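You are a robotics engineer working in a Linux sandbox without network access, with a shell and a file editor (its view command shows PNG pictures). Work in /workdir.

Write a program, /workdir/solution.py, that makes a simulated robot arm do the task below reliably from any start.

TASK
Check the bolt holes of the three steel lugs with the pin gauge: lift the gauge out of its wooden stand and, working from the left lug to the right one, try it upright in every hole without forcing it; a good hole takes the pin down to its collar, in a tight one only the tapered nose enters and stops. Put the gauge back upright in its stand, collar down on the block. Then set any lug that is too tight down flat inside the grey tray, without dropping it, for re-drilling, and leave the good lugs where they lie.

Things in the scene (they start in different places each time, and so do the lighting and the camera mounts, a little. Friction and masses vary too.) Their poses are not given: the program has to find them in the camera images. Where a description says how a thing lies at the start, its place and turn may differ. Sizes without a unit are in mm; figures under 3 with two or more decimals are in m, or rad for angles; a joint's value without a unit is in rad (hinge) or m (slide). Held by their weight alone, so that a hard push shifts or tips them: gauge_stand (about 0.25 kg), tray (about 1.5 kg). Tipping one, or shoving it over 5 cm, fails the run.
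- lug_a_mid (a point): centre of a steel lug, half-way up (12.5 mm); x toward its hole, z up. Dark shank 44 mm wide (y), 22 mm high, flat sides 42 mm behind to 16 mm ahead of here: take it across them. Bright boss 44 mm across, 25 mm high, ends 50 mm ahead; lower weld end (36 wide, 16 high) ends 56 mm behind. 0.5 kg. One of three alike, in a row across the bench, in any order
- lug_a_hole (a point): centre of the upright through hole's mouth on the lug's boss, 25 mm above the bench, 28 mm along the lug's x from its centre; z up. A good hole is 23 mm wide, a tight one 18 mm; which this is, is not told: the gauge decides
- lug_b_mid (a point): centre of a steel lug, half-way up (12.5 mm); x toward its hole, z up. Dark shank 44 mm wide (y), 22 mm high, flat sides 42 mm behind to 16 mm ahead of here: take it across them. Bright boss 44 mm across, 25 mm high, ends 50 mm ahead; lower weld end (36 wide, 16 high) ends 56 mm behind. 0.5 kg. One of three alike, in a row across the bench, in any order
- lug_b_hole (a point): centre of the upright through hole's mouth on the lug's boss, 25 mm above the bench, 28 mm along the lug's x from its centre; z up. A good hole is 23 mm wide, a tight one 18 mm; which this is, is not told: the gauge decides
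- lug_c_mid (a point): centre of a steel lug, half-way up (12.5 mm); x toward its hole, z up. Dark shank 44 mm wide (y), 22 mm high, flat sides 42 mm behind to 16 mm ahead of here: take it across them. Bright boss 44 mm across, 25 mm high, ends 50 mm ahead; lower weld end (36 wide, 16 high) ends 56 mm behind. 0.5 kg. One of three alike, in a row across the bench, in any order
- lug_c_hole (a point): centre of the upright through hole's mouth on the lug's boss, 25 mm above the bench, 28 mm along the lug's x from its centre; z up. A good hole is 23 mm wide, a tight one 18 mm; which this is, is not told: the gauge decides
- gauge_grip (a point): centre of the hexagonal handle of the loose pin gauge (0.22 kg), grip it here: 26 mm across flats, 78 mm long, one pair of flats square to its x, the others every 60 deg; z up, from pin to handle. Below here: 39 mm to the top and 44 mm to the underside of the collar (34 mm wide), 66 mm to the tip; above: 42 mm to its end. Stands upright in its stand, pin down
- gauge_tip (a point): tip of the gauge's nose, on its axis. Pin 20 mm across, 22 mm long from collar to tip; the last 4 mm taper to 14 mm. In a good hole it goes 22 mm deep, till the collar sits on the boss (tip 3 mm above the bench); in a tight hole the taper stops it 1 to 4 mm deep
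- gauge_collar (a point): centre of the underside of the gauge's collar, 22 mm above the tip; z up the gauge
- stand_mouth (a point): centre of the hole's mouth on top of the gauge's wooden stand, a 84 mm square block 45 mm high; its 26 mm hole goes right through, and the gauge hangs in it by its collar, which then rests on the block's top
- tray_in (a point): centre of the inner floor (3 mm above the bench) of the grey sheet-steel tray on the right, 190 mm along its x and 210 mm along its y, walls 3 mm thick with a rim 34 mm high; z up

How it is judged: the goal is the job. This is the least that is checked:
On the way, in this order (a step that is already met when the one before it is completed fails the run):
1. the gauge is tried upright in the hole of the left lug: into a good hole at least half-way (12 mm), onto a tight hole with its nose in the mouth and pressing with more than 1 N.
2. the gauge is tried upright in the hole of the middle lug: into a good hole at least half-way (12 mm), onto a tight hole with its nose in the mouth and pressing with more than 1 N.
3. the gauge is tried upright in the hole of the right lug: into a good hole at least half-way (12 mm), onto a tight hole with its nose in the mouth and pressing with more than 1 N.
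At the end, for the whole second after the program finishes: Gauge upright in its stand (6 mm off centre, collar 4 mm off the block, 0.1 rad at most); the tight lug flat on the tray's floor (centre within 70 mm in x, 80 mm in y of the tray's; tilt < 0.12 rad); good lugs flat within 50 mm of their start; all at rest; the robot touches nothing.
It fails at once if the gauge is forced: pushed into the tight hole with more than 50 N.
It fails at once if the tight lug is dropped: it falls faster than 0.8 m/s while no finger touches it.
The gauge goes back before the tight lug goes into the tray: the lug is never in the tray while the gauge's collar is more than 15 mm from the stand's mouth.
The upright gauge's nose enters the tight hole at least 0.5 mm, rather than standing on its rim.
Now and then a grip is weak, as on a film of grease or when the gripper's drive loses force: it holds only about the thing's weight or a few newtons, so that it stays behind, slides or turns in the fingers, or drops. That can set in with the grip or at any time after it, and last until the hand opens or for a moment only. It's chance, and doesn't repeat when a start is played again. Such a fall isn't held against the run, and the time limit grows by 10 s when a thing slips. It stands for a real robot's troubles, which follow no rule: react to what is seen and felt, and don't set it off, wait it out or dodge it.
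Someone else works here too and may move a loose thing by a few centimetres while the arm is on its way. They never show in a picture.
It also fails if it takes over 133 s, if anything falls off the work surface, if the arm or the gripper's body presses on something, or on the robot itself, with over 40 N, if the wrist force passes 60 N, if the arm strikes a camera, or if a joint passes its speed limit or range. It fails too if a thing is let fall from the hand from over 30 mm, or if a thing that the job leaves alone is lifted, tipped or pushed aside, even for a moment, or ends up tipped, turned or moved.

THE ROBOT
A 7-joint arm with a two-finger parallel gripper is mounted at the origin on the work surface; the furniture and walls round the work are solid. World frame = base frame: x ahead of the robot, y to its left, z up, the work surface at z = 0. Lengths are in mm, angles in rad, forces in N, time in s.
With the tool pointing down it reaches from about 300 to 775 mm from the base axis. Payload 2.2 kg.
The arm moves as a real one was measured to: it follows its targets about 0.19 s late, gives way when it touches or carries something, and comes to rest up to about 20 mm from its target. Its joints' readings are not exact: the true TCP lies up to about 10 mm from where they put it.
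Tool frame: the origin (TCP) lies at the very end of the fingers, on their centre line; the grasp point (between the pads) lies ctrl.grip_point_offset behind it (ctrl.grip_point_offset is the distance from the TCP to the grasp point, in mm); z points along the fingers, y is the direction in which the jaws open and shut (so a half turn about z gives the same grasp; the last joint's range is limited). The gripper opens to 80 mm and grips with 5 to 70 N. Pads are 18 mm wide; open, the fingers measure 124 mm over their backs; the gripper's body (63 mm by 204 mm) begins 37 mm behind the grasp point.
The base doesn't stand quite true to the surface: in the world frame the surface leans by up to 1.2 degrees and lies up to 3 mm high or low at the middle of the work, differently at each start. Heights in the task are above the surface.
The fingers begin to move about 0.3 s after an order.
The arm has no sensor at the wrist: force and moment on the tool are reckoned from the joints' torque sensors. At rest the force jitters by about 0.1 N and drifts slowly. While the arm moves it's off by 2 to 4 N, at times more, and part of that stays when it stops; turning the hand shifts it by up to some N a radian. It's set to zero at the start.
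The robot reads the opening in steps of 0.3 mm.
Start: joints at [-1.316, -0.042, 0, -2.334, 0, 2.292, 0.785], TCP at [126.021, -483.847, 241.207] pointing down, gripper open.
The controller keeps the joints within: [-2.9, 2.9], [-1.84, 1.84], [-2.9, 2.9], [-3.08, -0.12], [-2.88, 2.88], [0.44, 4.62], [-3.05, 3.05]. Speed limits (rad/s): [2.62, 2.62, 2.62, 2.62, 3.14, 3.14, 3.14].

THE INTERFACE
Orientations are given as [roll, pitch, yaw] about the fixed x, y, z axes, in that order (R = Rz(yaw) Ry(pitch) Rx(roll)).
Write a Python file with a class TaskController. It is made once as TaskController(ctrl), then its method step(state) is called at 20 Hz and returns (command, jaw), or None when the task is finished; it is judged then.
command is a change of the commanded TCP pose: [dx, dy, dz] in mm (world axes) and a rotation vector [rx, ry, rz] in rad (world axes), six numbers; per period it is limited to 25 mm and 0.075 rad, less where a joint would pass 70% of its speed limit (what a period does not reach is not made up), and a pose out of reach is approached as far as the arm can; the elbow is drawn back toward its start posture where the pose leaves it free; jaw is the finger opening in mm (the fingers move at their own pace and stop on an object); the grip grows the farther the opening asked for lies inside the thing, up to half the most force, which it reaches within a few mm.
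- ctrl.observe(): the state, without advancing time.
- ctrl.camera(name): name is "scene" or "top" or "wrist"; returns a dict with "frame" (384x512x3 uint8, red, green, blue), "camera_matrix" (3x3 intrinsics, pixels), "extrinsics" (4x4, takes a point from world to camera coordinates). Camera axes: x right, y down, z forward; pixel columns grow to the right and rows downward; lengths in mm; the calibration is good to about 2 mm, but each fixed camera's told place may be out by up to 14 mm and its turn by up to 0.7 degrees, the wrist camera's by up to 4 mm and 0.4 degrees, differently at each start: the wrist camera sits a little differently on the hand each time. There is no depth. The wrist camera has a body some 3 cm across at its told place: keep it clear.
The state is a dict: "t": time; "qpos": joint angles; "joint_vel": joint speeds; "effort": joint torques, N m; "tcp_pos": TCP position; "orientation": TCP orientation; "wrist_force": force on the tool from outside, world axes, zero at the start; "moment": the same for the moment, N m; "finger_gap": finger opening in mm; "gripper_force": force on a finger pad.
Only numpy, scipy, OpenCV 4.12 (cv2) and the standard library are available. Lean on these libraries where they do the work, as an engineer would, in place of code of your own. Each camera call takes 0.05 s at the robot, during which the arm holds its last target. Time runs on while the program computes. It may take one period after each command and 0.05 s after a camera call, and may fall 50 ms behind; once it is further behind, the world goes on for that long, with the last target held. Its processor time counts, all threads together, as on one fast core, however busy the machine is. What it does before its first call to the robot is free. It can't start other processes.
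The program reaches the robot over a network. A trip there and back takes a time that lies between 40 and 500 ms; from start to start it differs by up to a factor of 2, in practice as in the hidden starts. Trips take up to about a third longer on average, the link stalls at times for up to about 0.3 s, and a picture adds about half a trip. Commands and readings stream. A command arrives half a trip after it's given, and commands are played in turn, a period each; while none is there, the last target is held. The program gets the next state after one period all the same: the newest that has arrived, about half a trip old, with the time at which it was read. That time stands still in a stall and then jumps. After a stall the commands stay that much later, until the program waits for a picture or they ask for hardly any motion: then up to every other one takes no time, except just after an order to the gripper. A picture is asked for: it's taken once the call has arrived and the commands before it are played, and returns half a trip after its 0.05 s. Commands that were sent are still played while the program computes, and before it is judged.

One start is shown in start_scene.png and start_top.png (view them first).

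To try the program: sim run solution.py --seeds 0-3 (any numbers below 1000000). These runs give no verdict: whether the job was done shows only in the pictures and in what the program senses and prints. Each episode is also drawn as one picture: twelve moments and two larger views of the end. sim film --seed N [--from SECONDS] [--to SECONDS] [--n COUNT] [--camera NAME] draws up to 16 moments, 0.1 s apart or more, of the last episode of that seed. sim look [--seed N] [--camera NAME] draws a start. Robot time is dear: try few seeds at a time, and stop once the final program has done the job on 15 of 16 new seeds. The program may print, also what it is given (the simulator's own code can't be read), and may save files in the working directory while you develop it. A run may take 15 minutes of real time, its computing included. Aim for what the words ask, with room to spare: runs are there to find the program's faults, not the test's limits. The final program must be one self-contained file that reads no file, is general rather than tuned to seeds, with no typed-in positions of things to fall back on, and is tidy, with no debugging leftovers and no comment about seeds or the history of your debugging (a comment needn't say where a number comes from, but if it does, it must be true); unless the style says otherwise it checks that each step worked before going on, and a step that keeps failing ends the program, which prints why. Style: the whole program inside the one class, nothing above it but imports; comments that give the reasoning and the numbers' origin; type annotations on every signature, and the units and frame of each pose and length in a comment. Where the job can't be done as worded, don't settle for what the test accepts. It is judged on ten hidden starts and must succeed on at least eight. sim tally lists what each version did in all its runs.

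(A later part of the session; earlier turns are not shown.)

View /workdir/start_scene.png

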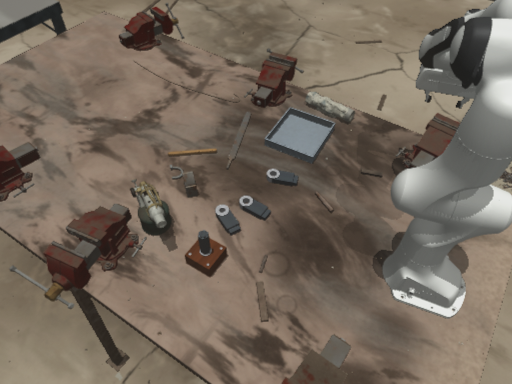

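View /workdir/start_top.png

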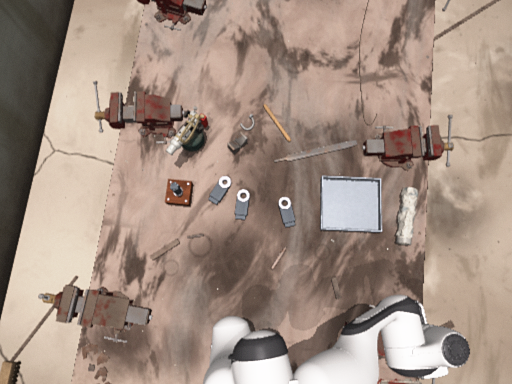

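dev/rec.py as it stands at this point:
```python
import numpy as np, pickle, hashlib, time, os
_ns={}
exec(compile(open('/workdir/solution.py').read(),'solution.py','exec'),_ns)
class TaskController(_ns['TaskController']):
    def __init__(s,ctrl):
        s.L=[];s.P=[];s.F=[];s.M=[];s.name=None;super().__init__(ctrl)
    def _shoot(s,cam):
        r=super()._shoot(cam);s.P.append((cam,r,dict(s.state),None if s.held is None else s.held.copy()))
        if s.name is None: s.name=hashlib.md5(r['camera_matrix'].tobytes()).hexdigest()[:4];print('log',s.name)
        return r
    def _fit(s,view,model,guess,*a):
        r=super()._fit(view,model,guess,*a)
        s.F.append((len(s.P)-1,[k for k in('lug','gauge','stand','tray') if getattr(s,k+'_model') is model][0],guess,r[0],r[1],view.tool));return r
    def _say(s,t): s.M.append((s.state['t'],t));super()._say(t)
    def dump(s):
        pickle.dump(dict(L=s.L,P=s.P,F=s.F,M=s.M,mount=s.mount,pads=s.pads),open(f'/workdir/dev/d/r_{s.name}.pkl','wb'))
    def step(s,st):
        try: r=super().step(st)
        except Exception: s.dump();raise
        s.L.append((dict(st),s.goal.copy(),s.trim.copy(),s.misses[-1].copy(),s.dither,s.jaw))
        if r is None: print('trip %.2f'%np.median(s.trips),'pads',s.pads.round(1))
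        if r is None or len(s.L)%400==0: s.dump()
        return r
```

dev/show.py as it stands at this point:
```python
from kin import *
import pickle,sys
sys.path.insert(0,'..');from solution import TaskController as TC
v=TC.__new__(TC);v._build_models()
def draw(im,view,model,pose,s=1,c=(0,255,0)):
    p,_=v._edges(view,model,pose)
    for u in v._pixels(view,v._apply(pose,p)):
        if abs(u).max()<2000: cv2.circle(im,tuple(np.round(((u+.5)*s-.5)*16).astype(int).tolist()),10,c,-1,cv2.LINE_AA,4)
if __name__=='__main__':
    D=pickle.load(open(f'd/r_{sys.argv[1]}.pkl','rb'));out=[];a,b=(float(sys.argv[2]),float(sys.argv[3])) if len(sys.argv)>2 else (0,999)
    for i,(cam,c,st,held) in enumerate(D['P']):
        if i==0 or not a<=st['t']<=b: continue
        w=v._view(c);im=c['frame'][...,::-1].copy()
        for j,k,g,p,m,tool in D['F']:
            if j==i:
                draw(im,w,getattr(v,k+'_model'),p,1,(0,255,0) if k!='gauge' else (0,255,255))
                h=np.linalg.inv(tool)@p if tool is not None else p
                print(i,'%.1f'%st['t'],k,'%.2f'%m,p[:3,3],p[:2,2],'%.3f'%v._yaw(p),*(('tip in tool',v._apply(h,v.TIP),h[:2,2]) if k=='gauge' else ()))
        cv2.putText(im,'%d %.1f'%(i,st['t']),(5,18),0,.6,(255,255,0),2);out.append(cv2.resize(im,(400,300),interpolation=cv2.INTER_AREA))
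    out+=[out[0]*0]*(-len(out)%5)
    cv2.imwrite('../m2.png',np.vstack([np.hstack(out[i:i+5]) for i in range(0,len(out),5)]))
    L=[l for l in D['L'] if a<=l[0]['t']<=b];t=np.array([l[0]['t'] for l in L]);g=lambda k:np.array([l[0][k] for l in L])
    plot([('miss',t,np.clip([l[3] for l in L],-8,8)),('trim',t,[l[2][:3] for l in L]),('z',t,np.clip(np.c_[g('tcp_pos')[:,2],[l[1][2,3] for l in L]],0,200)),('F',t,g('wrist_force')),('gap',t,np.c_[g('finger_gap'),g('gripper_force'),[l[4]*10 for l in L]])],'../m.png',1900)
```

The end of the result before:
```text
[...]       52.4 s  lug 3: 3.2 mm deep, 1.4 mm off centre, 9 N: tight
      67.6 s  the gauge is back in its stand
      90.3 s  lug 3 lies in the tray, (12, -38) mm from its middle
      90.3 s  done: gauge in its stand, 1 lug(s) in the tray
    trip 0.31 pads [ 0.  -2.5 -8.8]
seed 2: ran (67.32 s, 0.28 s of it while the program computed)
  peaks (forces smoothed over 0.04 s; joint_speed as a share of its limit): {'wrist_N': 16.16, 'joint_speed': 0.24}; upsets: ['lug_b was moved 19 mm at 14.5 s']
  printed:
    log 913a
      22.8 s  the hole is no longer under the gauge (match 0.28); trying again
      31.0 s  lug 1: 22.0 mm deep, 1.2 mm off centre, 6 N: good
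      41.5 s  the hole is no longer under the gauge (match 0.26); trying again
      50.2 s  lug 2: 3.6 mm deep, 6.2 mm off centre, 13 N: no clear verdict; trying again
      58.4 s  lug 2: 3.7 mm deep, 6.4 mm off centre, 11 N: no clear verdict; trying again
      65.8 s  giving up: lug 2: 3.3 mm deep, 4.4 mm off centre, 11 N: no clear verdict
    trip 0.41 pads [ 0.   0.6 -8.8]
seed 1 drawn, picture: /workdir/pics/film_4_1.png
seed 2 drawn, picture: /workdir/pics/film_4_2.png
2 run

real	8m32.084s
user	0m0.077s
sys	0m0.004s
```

```bash
cd /workdir/dev; sed -i "s/r\['camera_matrix'\].tobytes()/r['extrinsics'].round(0).tobytes()+str(time.time()).encode()/" rec.py; python3 show.py 913a
```

View /workdir/m2.png

View /workdir/m.png

```text
2 5.9 stand 0.95 [556.362 313.936  48.663] [0.002 0.   ] -0.312
2 5.9 gauge 0.87 [556.671 313.871  48.359] [0.003 0.   ] -0.330 tip in tool [-16.668 -24.196 147.731] [-0.01   0.003]
3 8.1 gauge 0.94 [556.065 314.456  48.97 ] [0.001 0.002] 2.817 tip in tool [ 0.646  0.367 62.508] [ 0.002 -0.003]
4 12.5 gauge 0.95 [554.073 312.339  90.665] [0.009 0.003] 2.813 tip in tool [-0.07  -2.563 68.753] [-0.002  0.001]
5 14.2 gauge 0.85 [531.307 215.736  90.339] [0.006 0.008] 2.834 tip in tool [-0.366 -2.638 69.019] [0.004 0.002]
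5 14.2 lug 0.78 [536.503 205.332  26.343] [-0.002  0.012] 0.321
6 15.6 gauge 0.89 [537.216 206.179  53.893] [-0.     0.011] 2.819 tip in tool [-0.205 -2.687 68.948] [0.    0.003]
6 15.6 lug 0.82 [536.323 205.79   26.915] [-0.003  0.013] 0.325
7 21.0 gauge 0.93 [538.054 206.611  27.231] [-0.026  0.021] 2.822 tip in tool [ 0.792 -2.975 67.581] [0.018 0.009]
7 21.0 lug 0.74 [537.057 206.864  27.07 ] [-0.004  0.015] 0.348
8 22.9 gauge 0.86 [536.874 205.521  77.672] [-0.048  0.029] 2.840 tip in tool [-2.454 -2.547 66.275] [0.052 0.002]
9 25.1 gauge 0.85 [526.573  -2.828  74.597] [ 0.005 -0.006] 2.833 tip in tool [-2.542 -2.543 66.647] [0.049 0.002]
9 25.1 lug 0.88 [525.459 -19.438  27.351] [-0.012  0.012] 0.389
10 26.4 gauge 0.91 [522.878 -20.583  57.017] [-0.006  0.011] 2.826 tip in tool [-2.543 -2.497 66.769] [0.048 0.   ]
10 26.4 lug 0.91 [525.58  -19.293  27.379] [-0.012  0.012] 0.392
11 31.0 gauge 0.76 [526.844 -20.218  24.393] [-0.05   0.026] 2.812 tip in tool [-1.703 -2.978 67.941] [0.079 0.006]
11 31.0 lug 0.81 [525.481 -19.146  27.489] [-0.013  0.014] 0.399
12 32.8 gauge 0.86 [526.531 -20.015  26.96 ] [-0.046  0.027] 2.805 tip in tool [-0.757 -2.951 65.912] [-0.002 -0.004]
13 36.4 gauge 0.89 [524.316 -19.465  78.345] [-0.032  0.029] 2.813 tip in tool [ 0.845 -2.58  69.276] [-0.01   0.005]
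14 38.4 gauge 0.85 [ 512.821 -165.668   79.212] [ 0.038 -0.021] 2.836 tip in tool [ 2.466 -2.232 68.534] [-0.051 -0.003]
14 38.4 lug 0.76 [ 514.361 -182.563   31.104] [-0.005  0.002] -0.520
15 39.7 gauge 0.87 [ 512.781 -183.302   59.875] [-0.007  0.004] 2.824 tip in tool [ 2.325 -2.284 68.287] [-0.045 -0.001]
15 39.7 lug 0.83 [ 514.43  -182.865   30.384] [-0.006  0.003] -0.521
16 44.8 gauge 0.87 [ 518.143 -184.242   48.59 ] [-0.015  0.002] 2.844 tip in tool [ 2.475 -2.196 68.493] [-0.051 -0.004]
16 44.8 lug 0.41 [ 513.493 -181.984   30.349] [-0.005  0.003] -0.506
17 46.2 gauge 0.87 [ 531.464 -188.249   73.335] [-0.003 -0.003] 2.849 tip in tool [ 2.586 -2.07  68.64 ] [-0.057 -0.008]
17 46.2 lug 0.91 [ 517.715 -183.859   30.342] [-0.004  0.001] -0.504
18 47.4 gauge 0.85 [ 514.889 -182.529   59.245] [-0.006  0.003] 2.855 tip in tool [ 2.449 -2.104 68.651] [-0.053 -0.007]
18 47.4 lug 0.72 [ 517.448 -183.941   30.002] [-0.004  0.001] -0.502
19 52.4 gauge 0.90 [ 520.978 -184.983   48.754] [-0.018  0.011] 2.862 tip in tool [ 2.574 -2.209 68.304] [-0.052 -0.003]
19 52.4 lug 0.70 [ 520.084 -184.675   29.914] [-0.005  0.001] -0.488
20 54.3 gauge 0.83 [ 516.648 -183.398   93.329] [-0.003  0.002] 2.853 tip in tool [ 2.504 -2.178 68.353] [-0.051 -0.004]
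21 57.7 gauge 0.87 [572.18  312.513  90.682] [ 0.004 -0.004] 2.841 tip in tool [ 2.736 -2.227 68.62 ] [-0.061 -0.005]
21 57.7 stand 0.99 [555.4   313.97   49.687] [ 0.001 -0.002] -0.312
22 58.9 gauge 0.88 [555.057 317.151  79.223] [0.001 0.002] 2.845 tip in tool [ 2.725 -2.236 68.407] [-0.058 -0.005]
22 58.9 stand 1.00 [555.333 313.747  49.629] [ 0.001 -0.002] -0.312
23 64.9 gauge 0.88 [557.811 314.504  49.364] [-0.024  0.007] 2.823 tip in tool [ 2.201 -2.506 68.188] [-0.039  0.003]
23 64.9 stand 1.00 [555.629 314.685  49.551] [ 0.002 -0.002] -0.312
24 67.6 stand 0.96 [556.234 314.623  49.69 ] [ 0.001 -0.003] -0.312
24 67.6 gauge 0.88 [558.301 314.68   49.651] [ 0.001 -0.002] 2.841 tip in tool [  3.127   3.911 150.042] [-0.059 -0.01 ]
25 71.5 lug 0.88 [ 521.041 -179.015   26.593] [ 0.011 -0.006] -0.488
26 73.5 lug 0.87 [ 520.673 -179.648   28.271] [ 0.014 -0.005] -0.484
27 79.4 lug 0.91 [ 519.013 -179.533   85.845] [ 0.013 -0.001] -0.496
32 90.3 lug 0.86 [ 550.045 -378.401   30.947] [0.017 0.005] 0.179
32 90.3 tray 0.51 [ 505.592 -346.899   27.813] [ 0.    -0.004] 0.112
```

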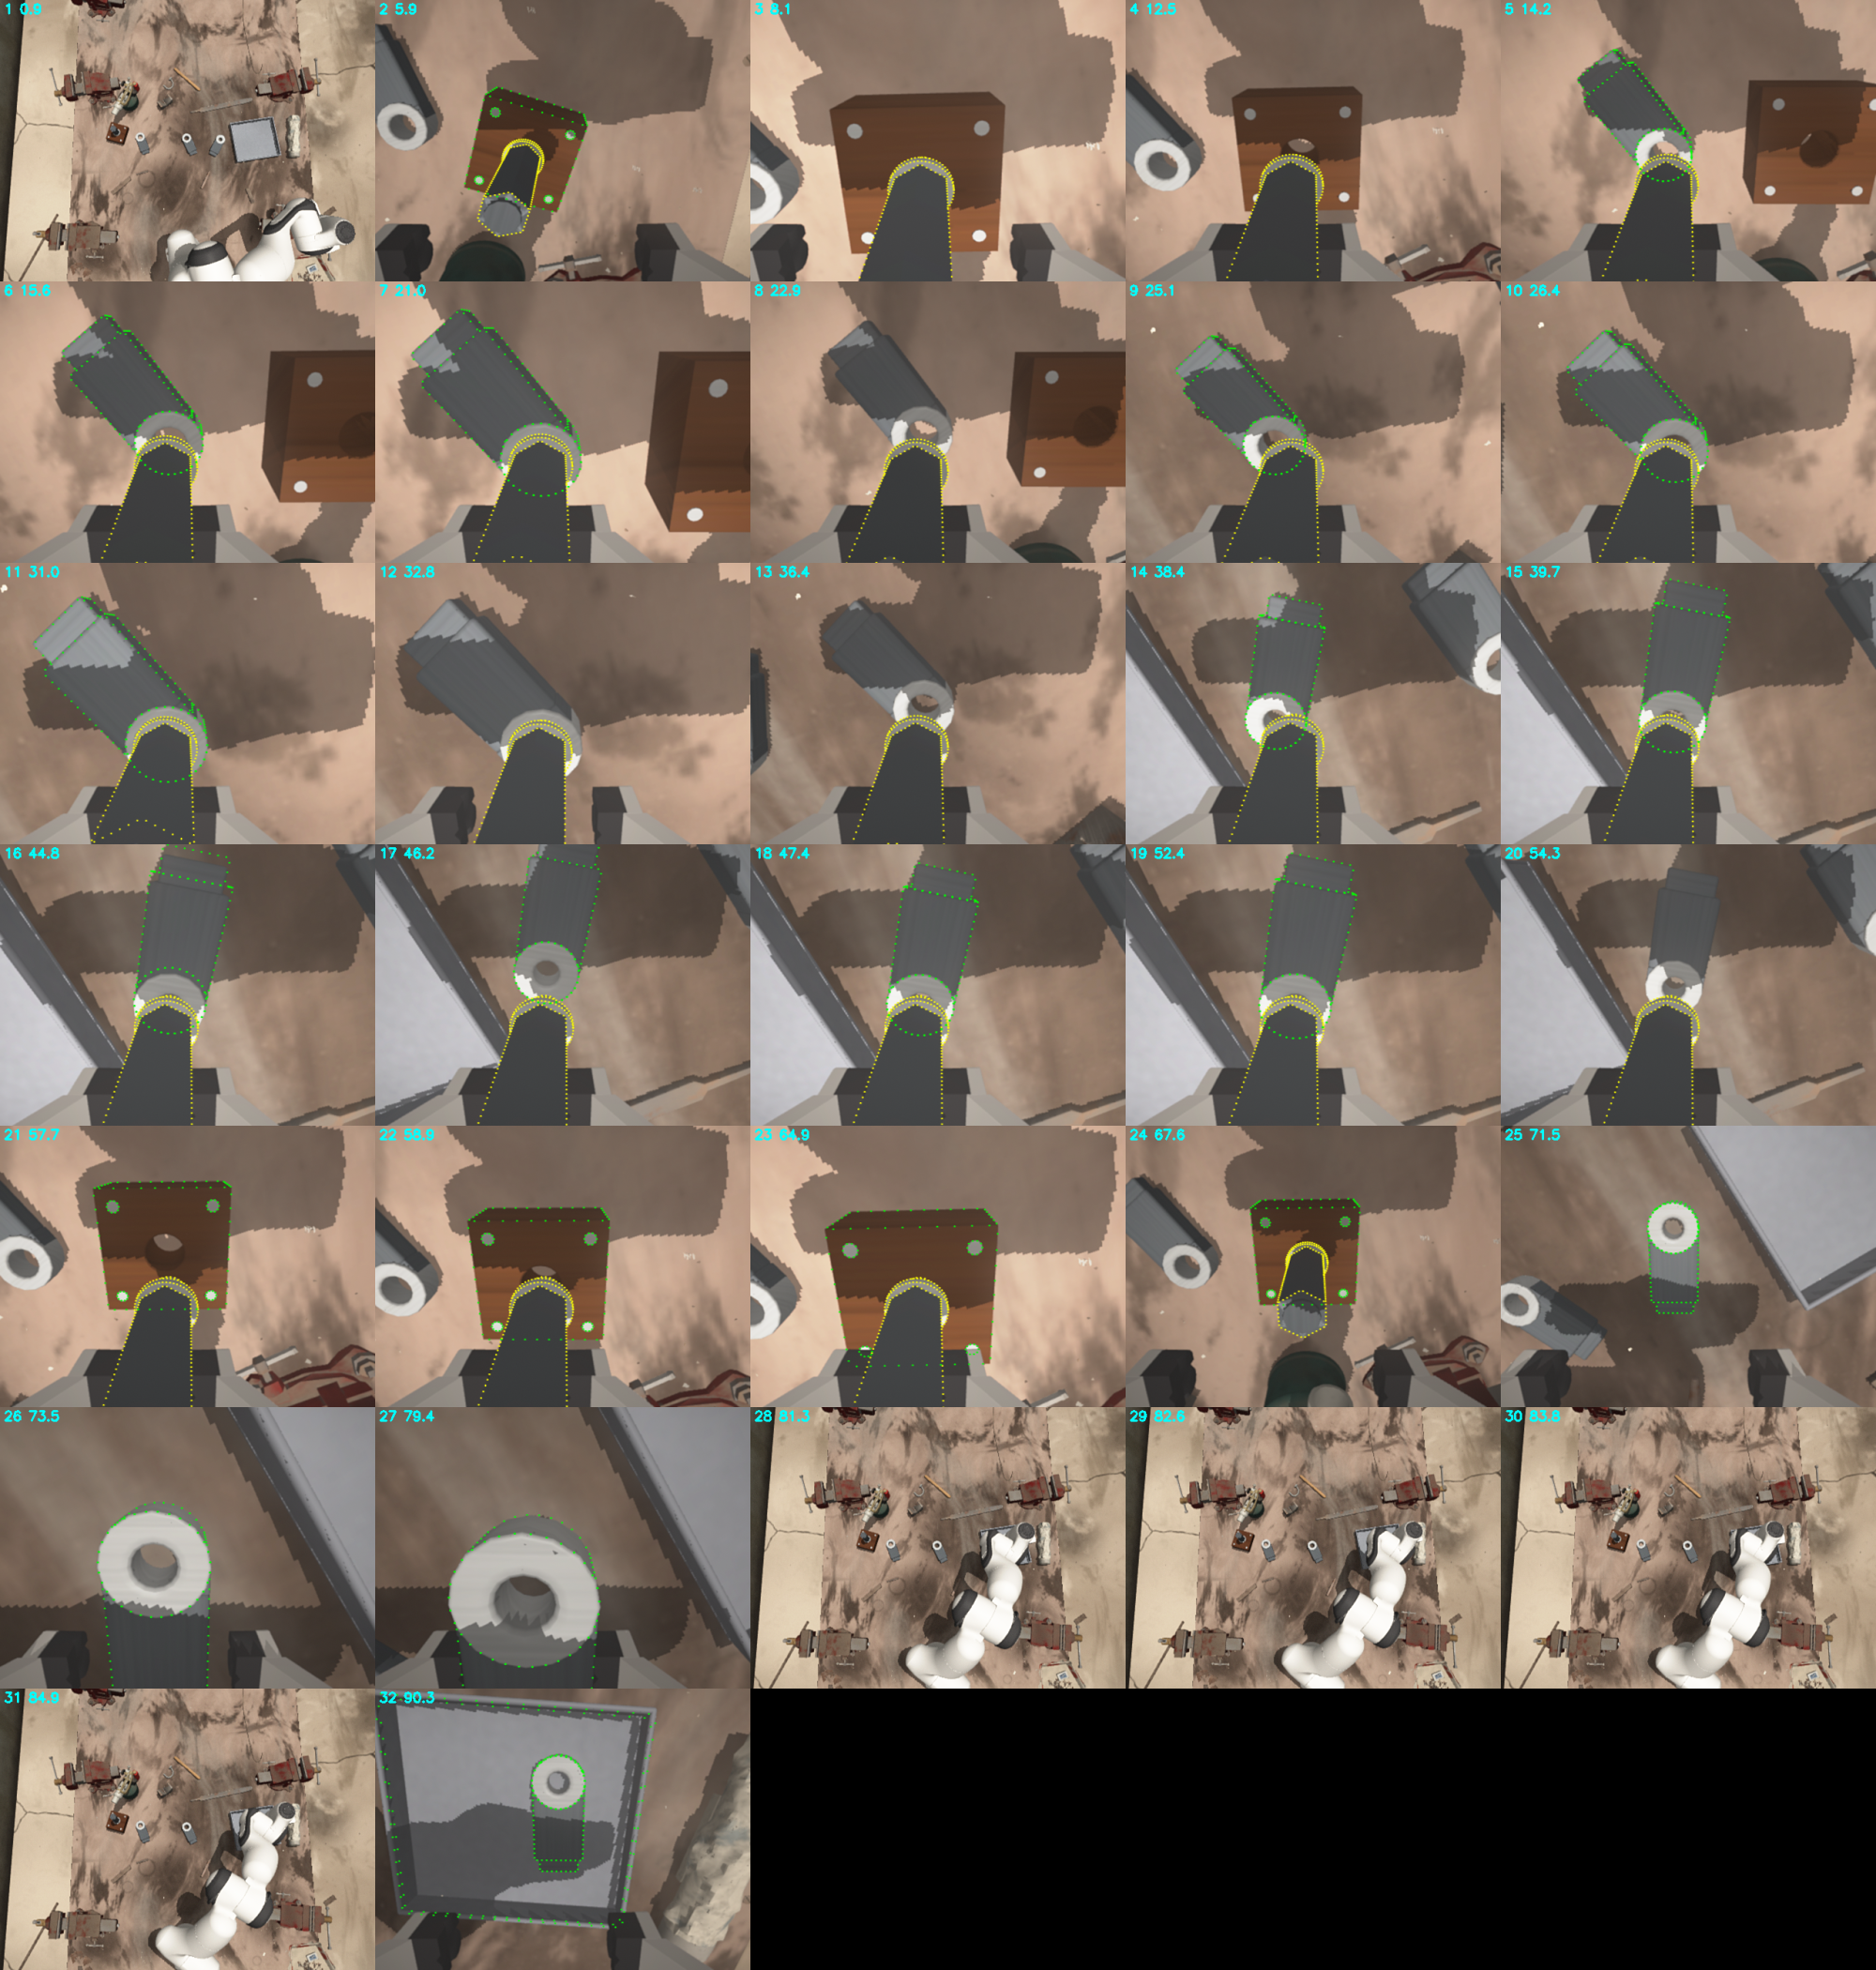

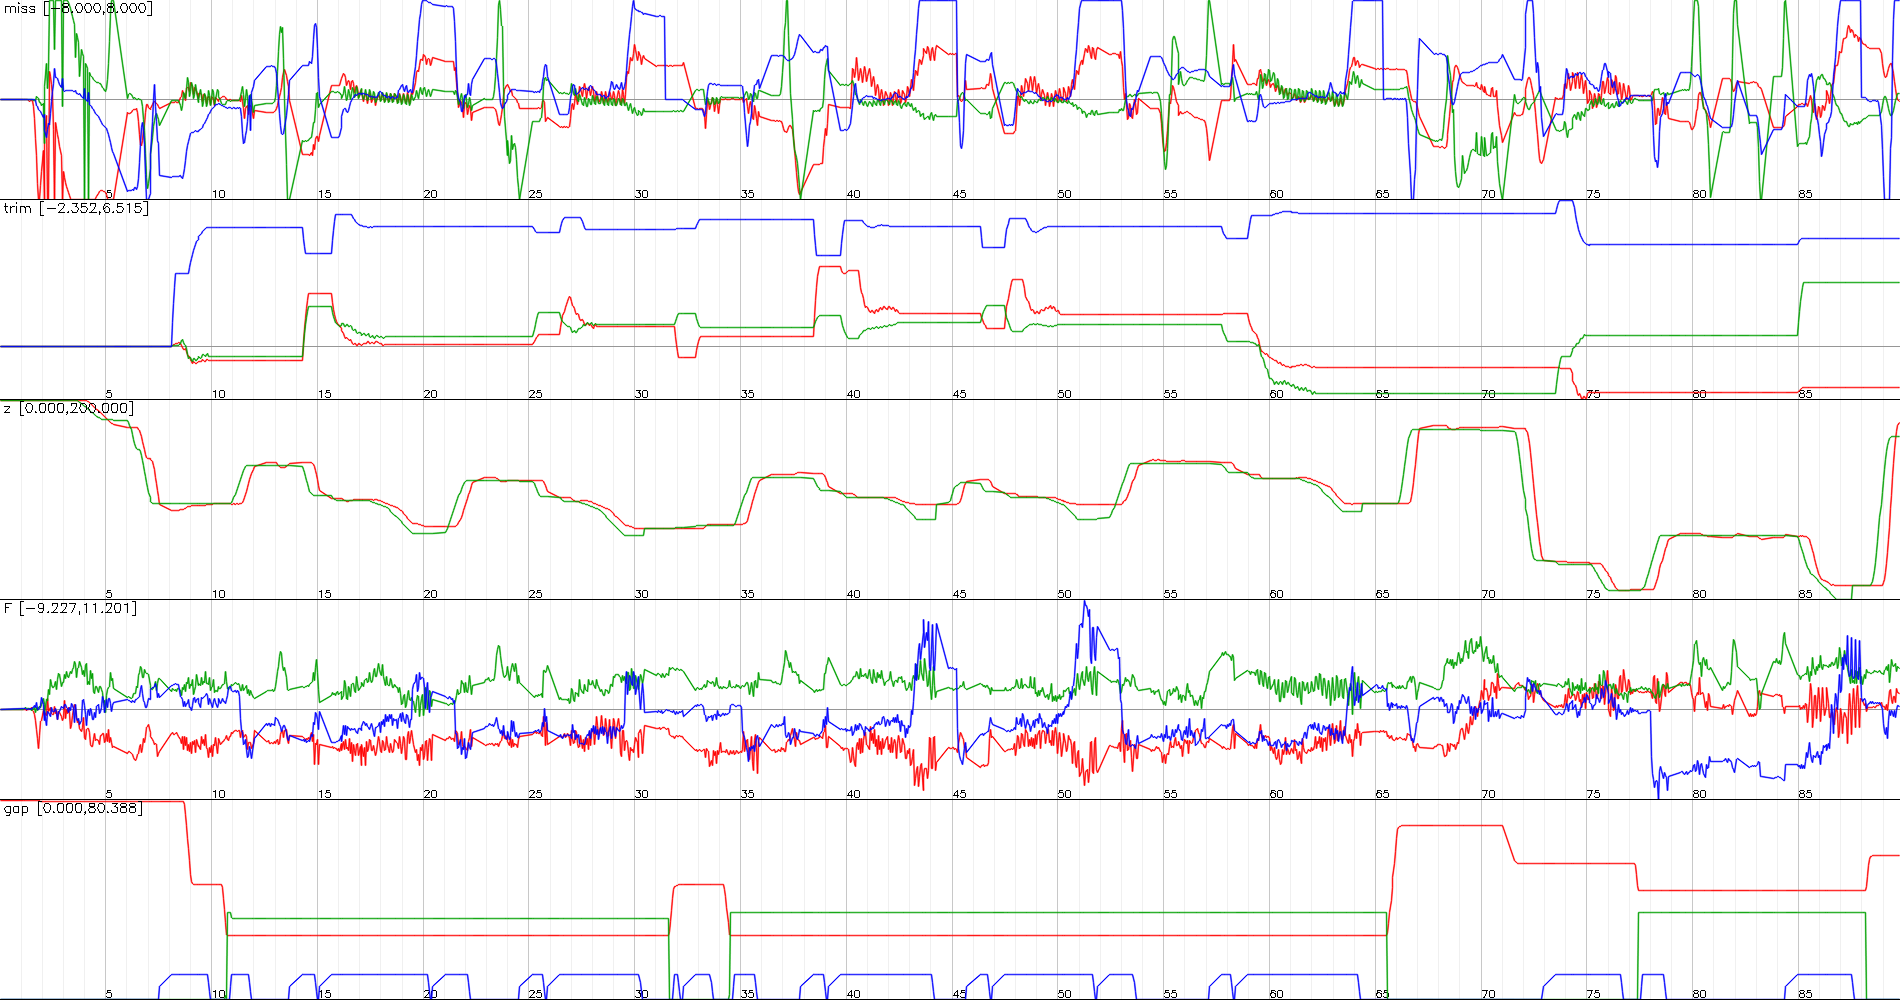

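```bash
cd /workdir/dev; cat > z.py <<'E'
from show import *
D=pickle.load(open(f'd/r_{sys.argv[1]}.pkl','rb'));out=[]
for i in eval(sys.argv[2]):
    cam,c,st,held=D['P'][i];w=v._view(c);im=cv2.resize(c['frame'][...,::-1],None,fx=3,fy=3,interpolation=cv2.INTER_CUBIC);im=(255*(im/255.)**.6).astype(np.uint8)
    for j,k,g,p,m,tool in D['F']:
        if j==i and k=='gauge':draw(im,w,v.gauge_model,p,3,(0,0,255))
    im=im[570:1152,450:950].copy();cv2.putText(im,str(i),(5,25),0,1,(255,255,0),2);out.append(im)
cv2.imwrite('../m.png',np.vstack([np.hstack(out[i:i+4]) for i in range(0,len(out),4)]))
E
python3 z.py 913a "[4,6,7,8,10,11,13,14]"
```

View /workdir/m.png

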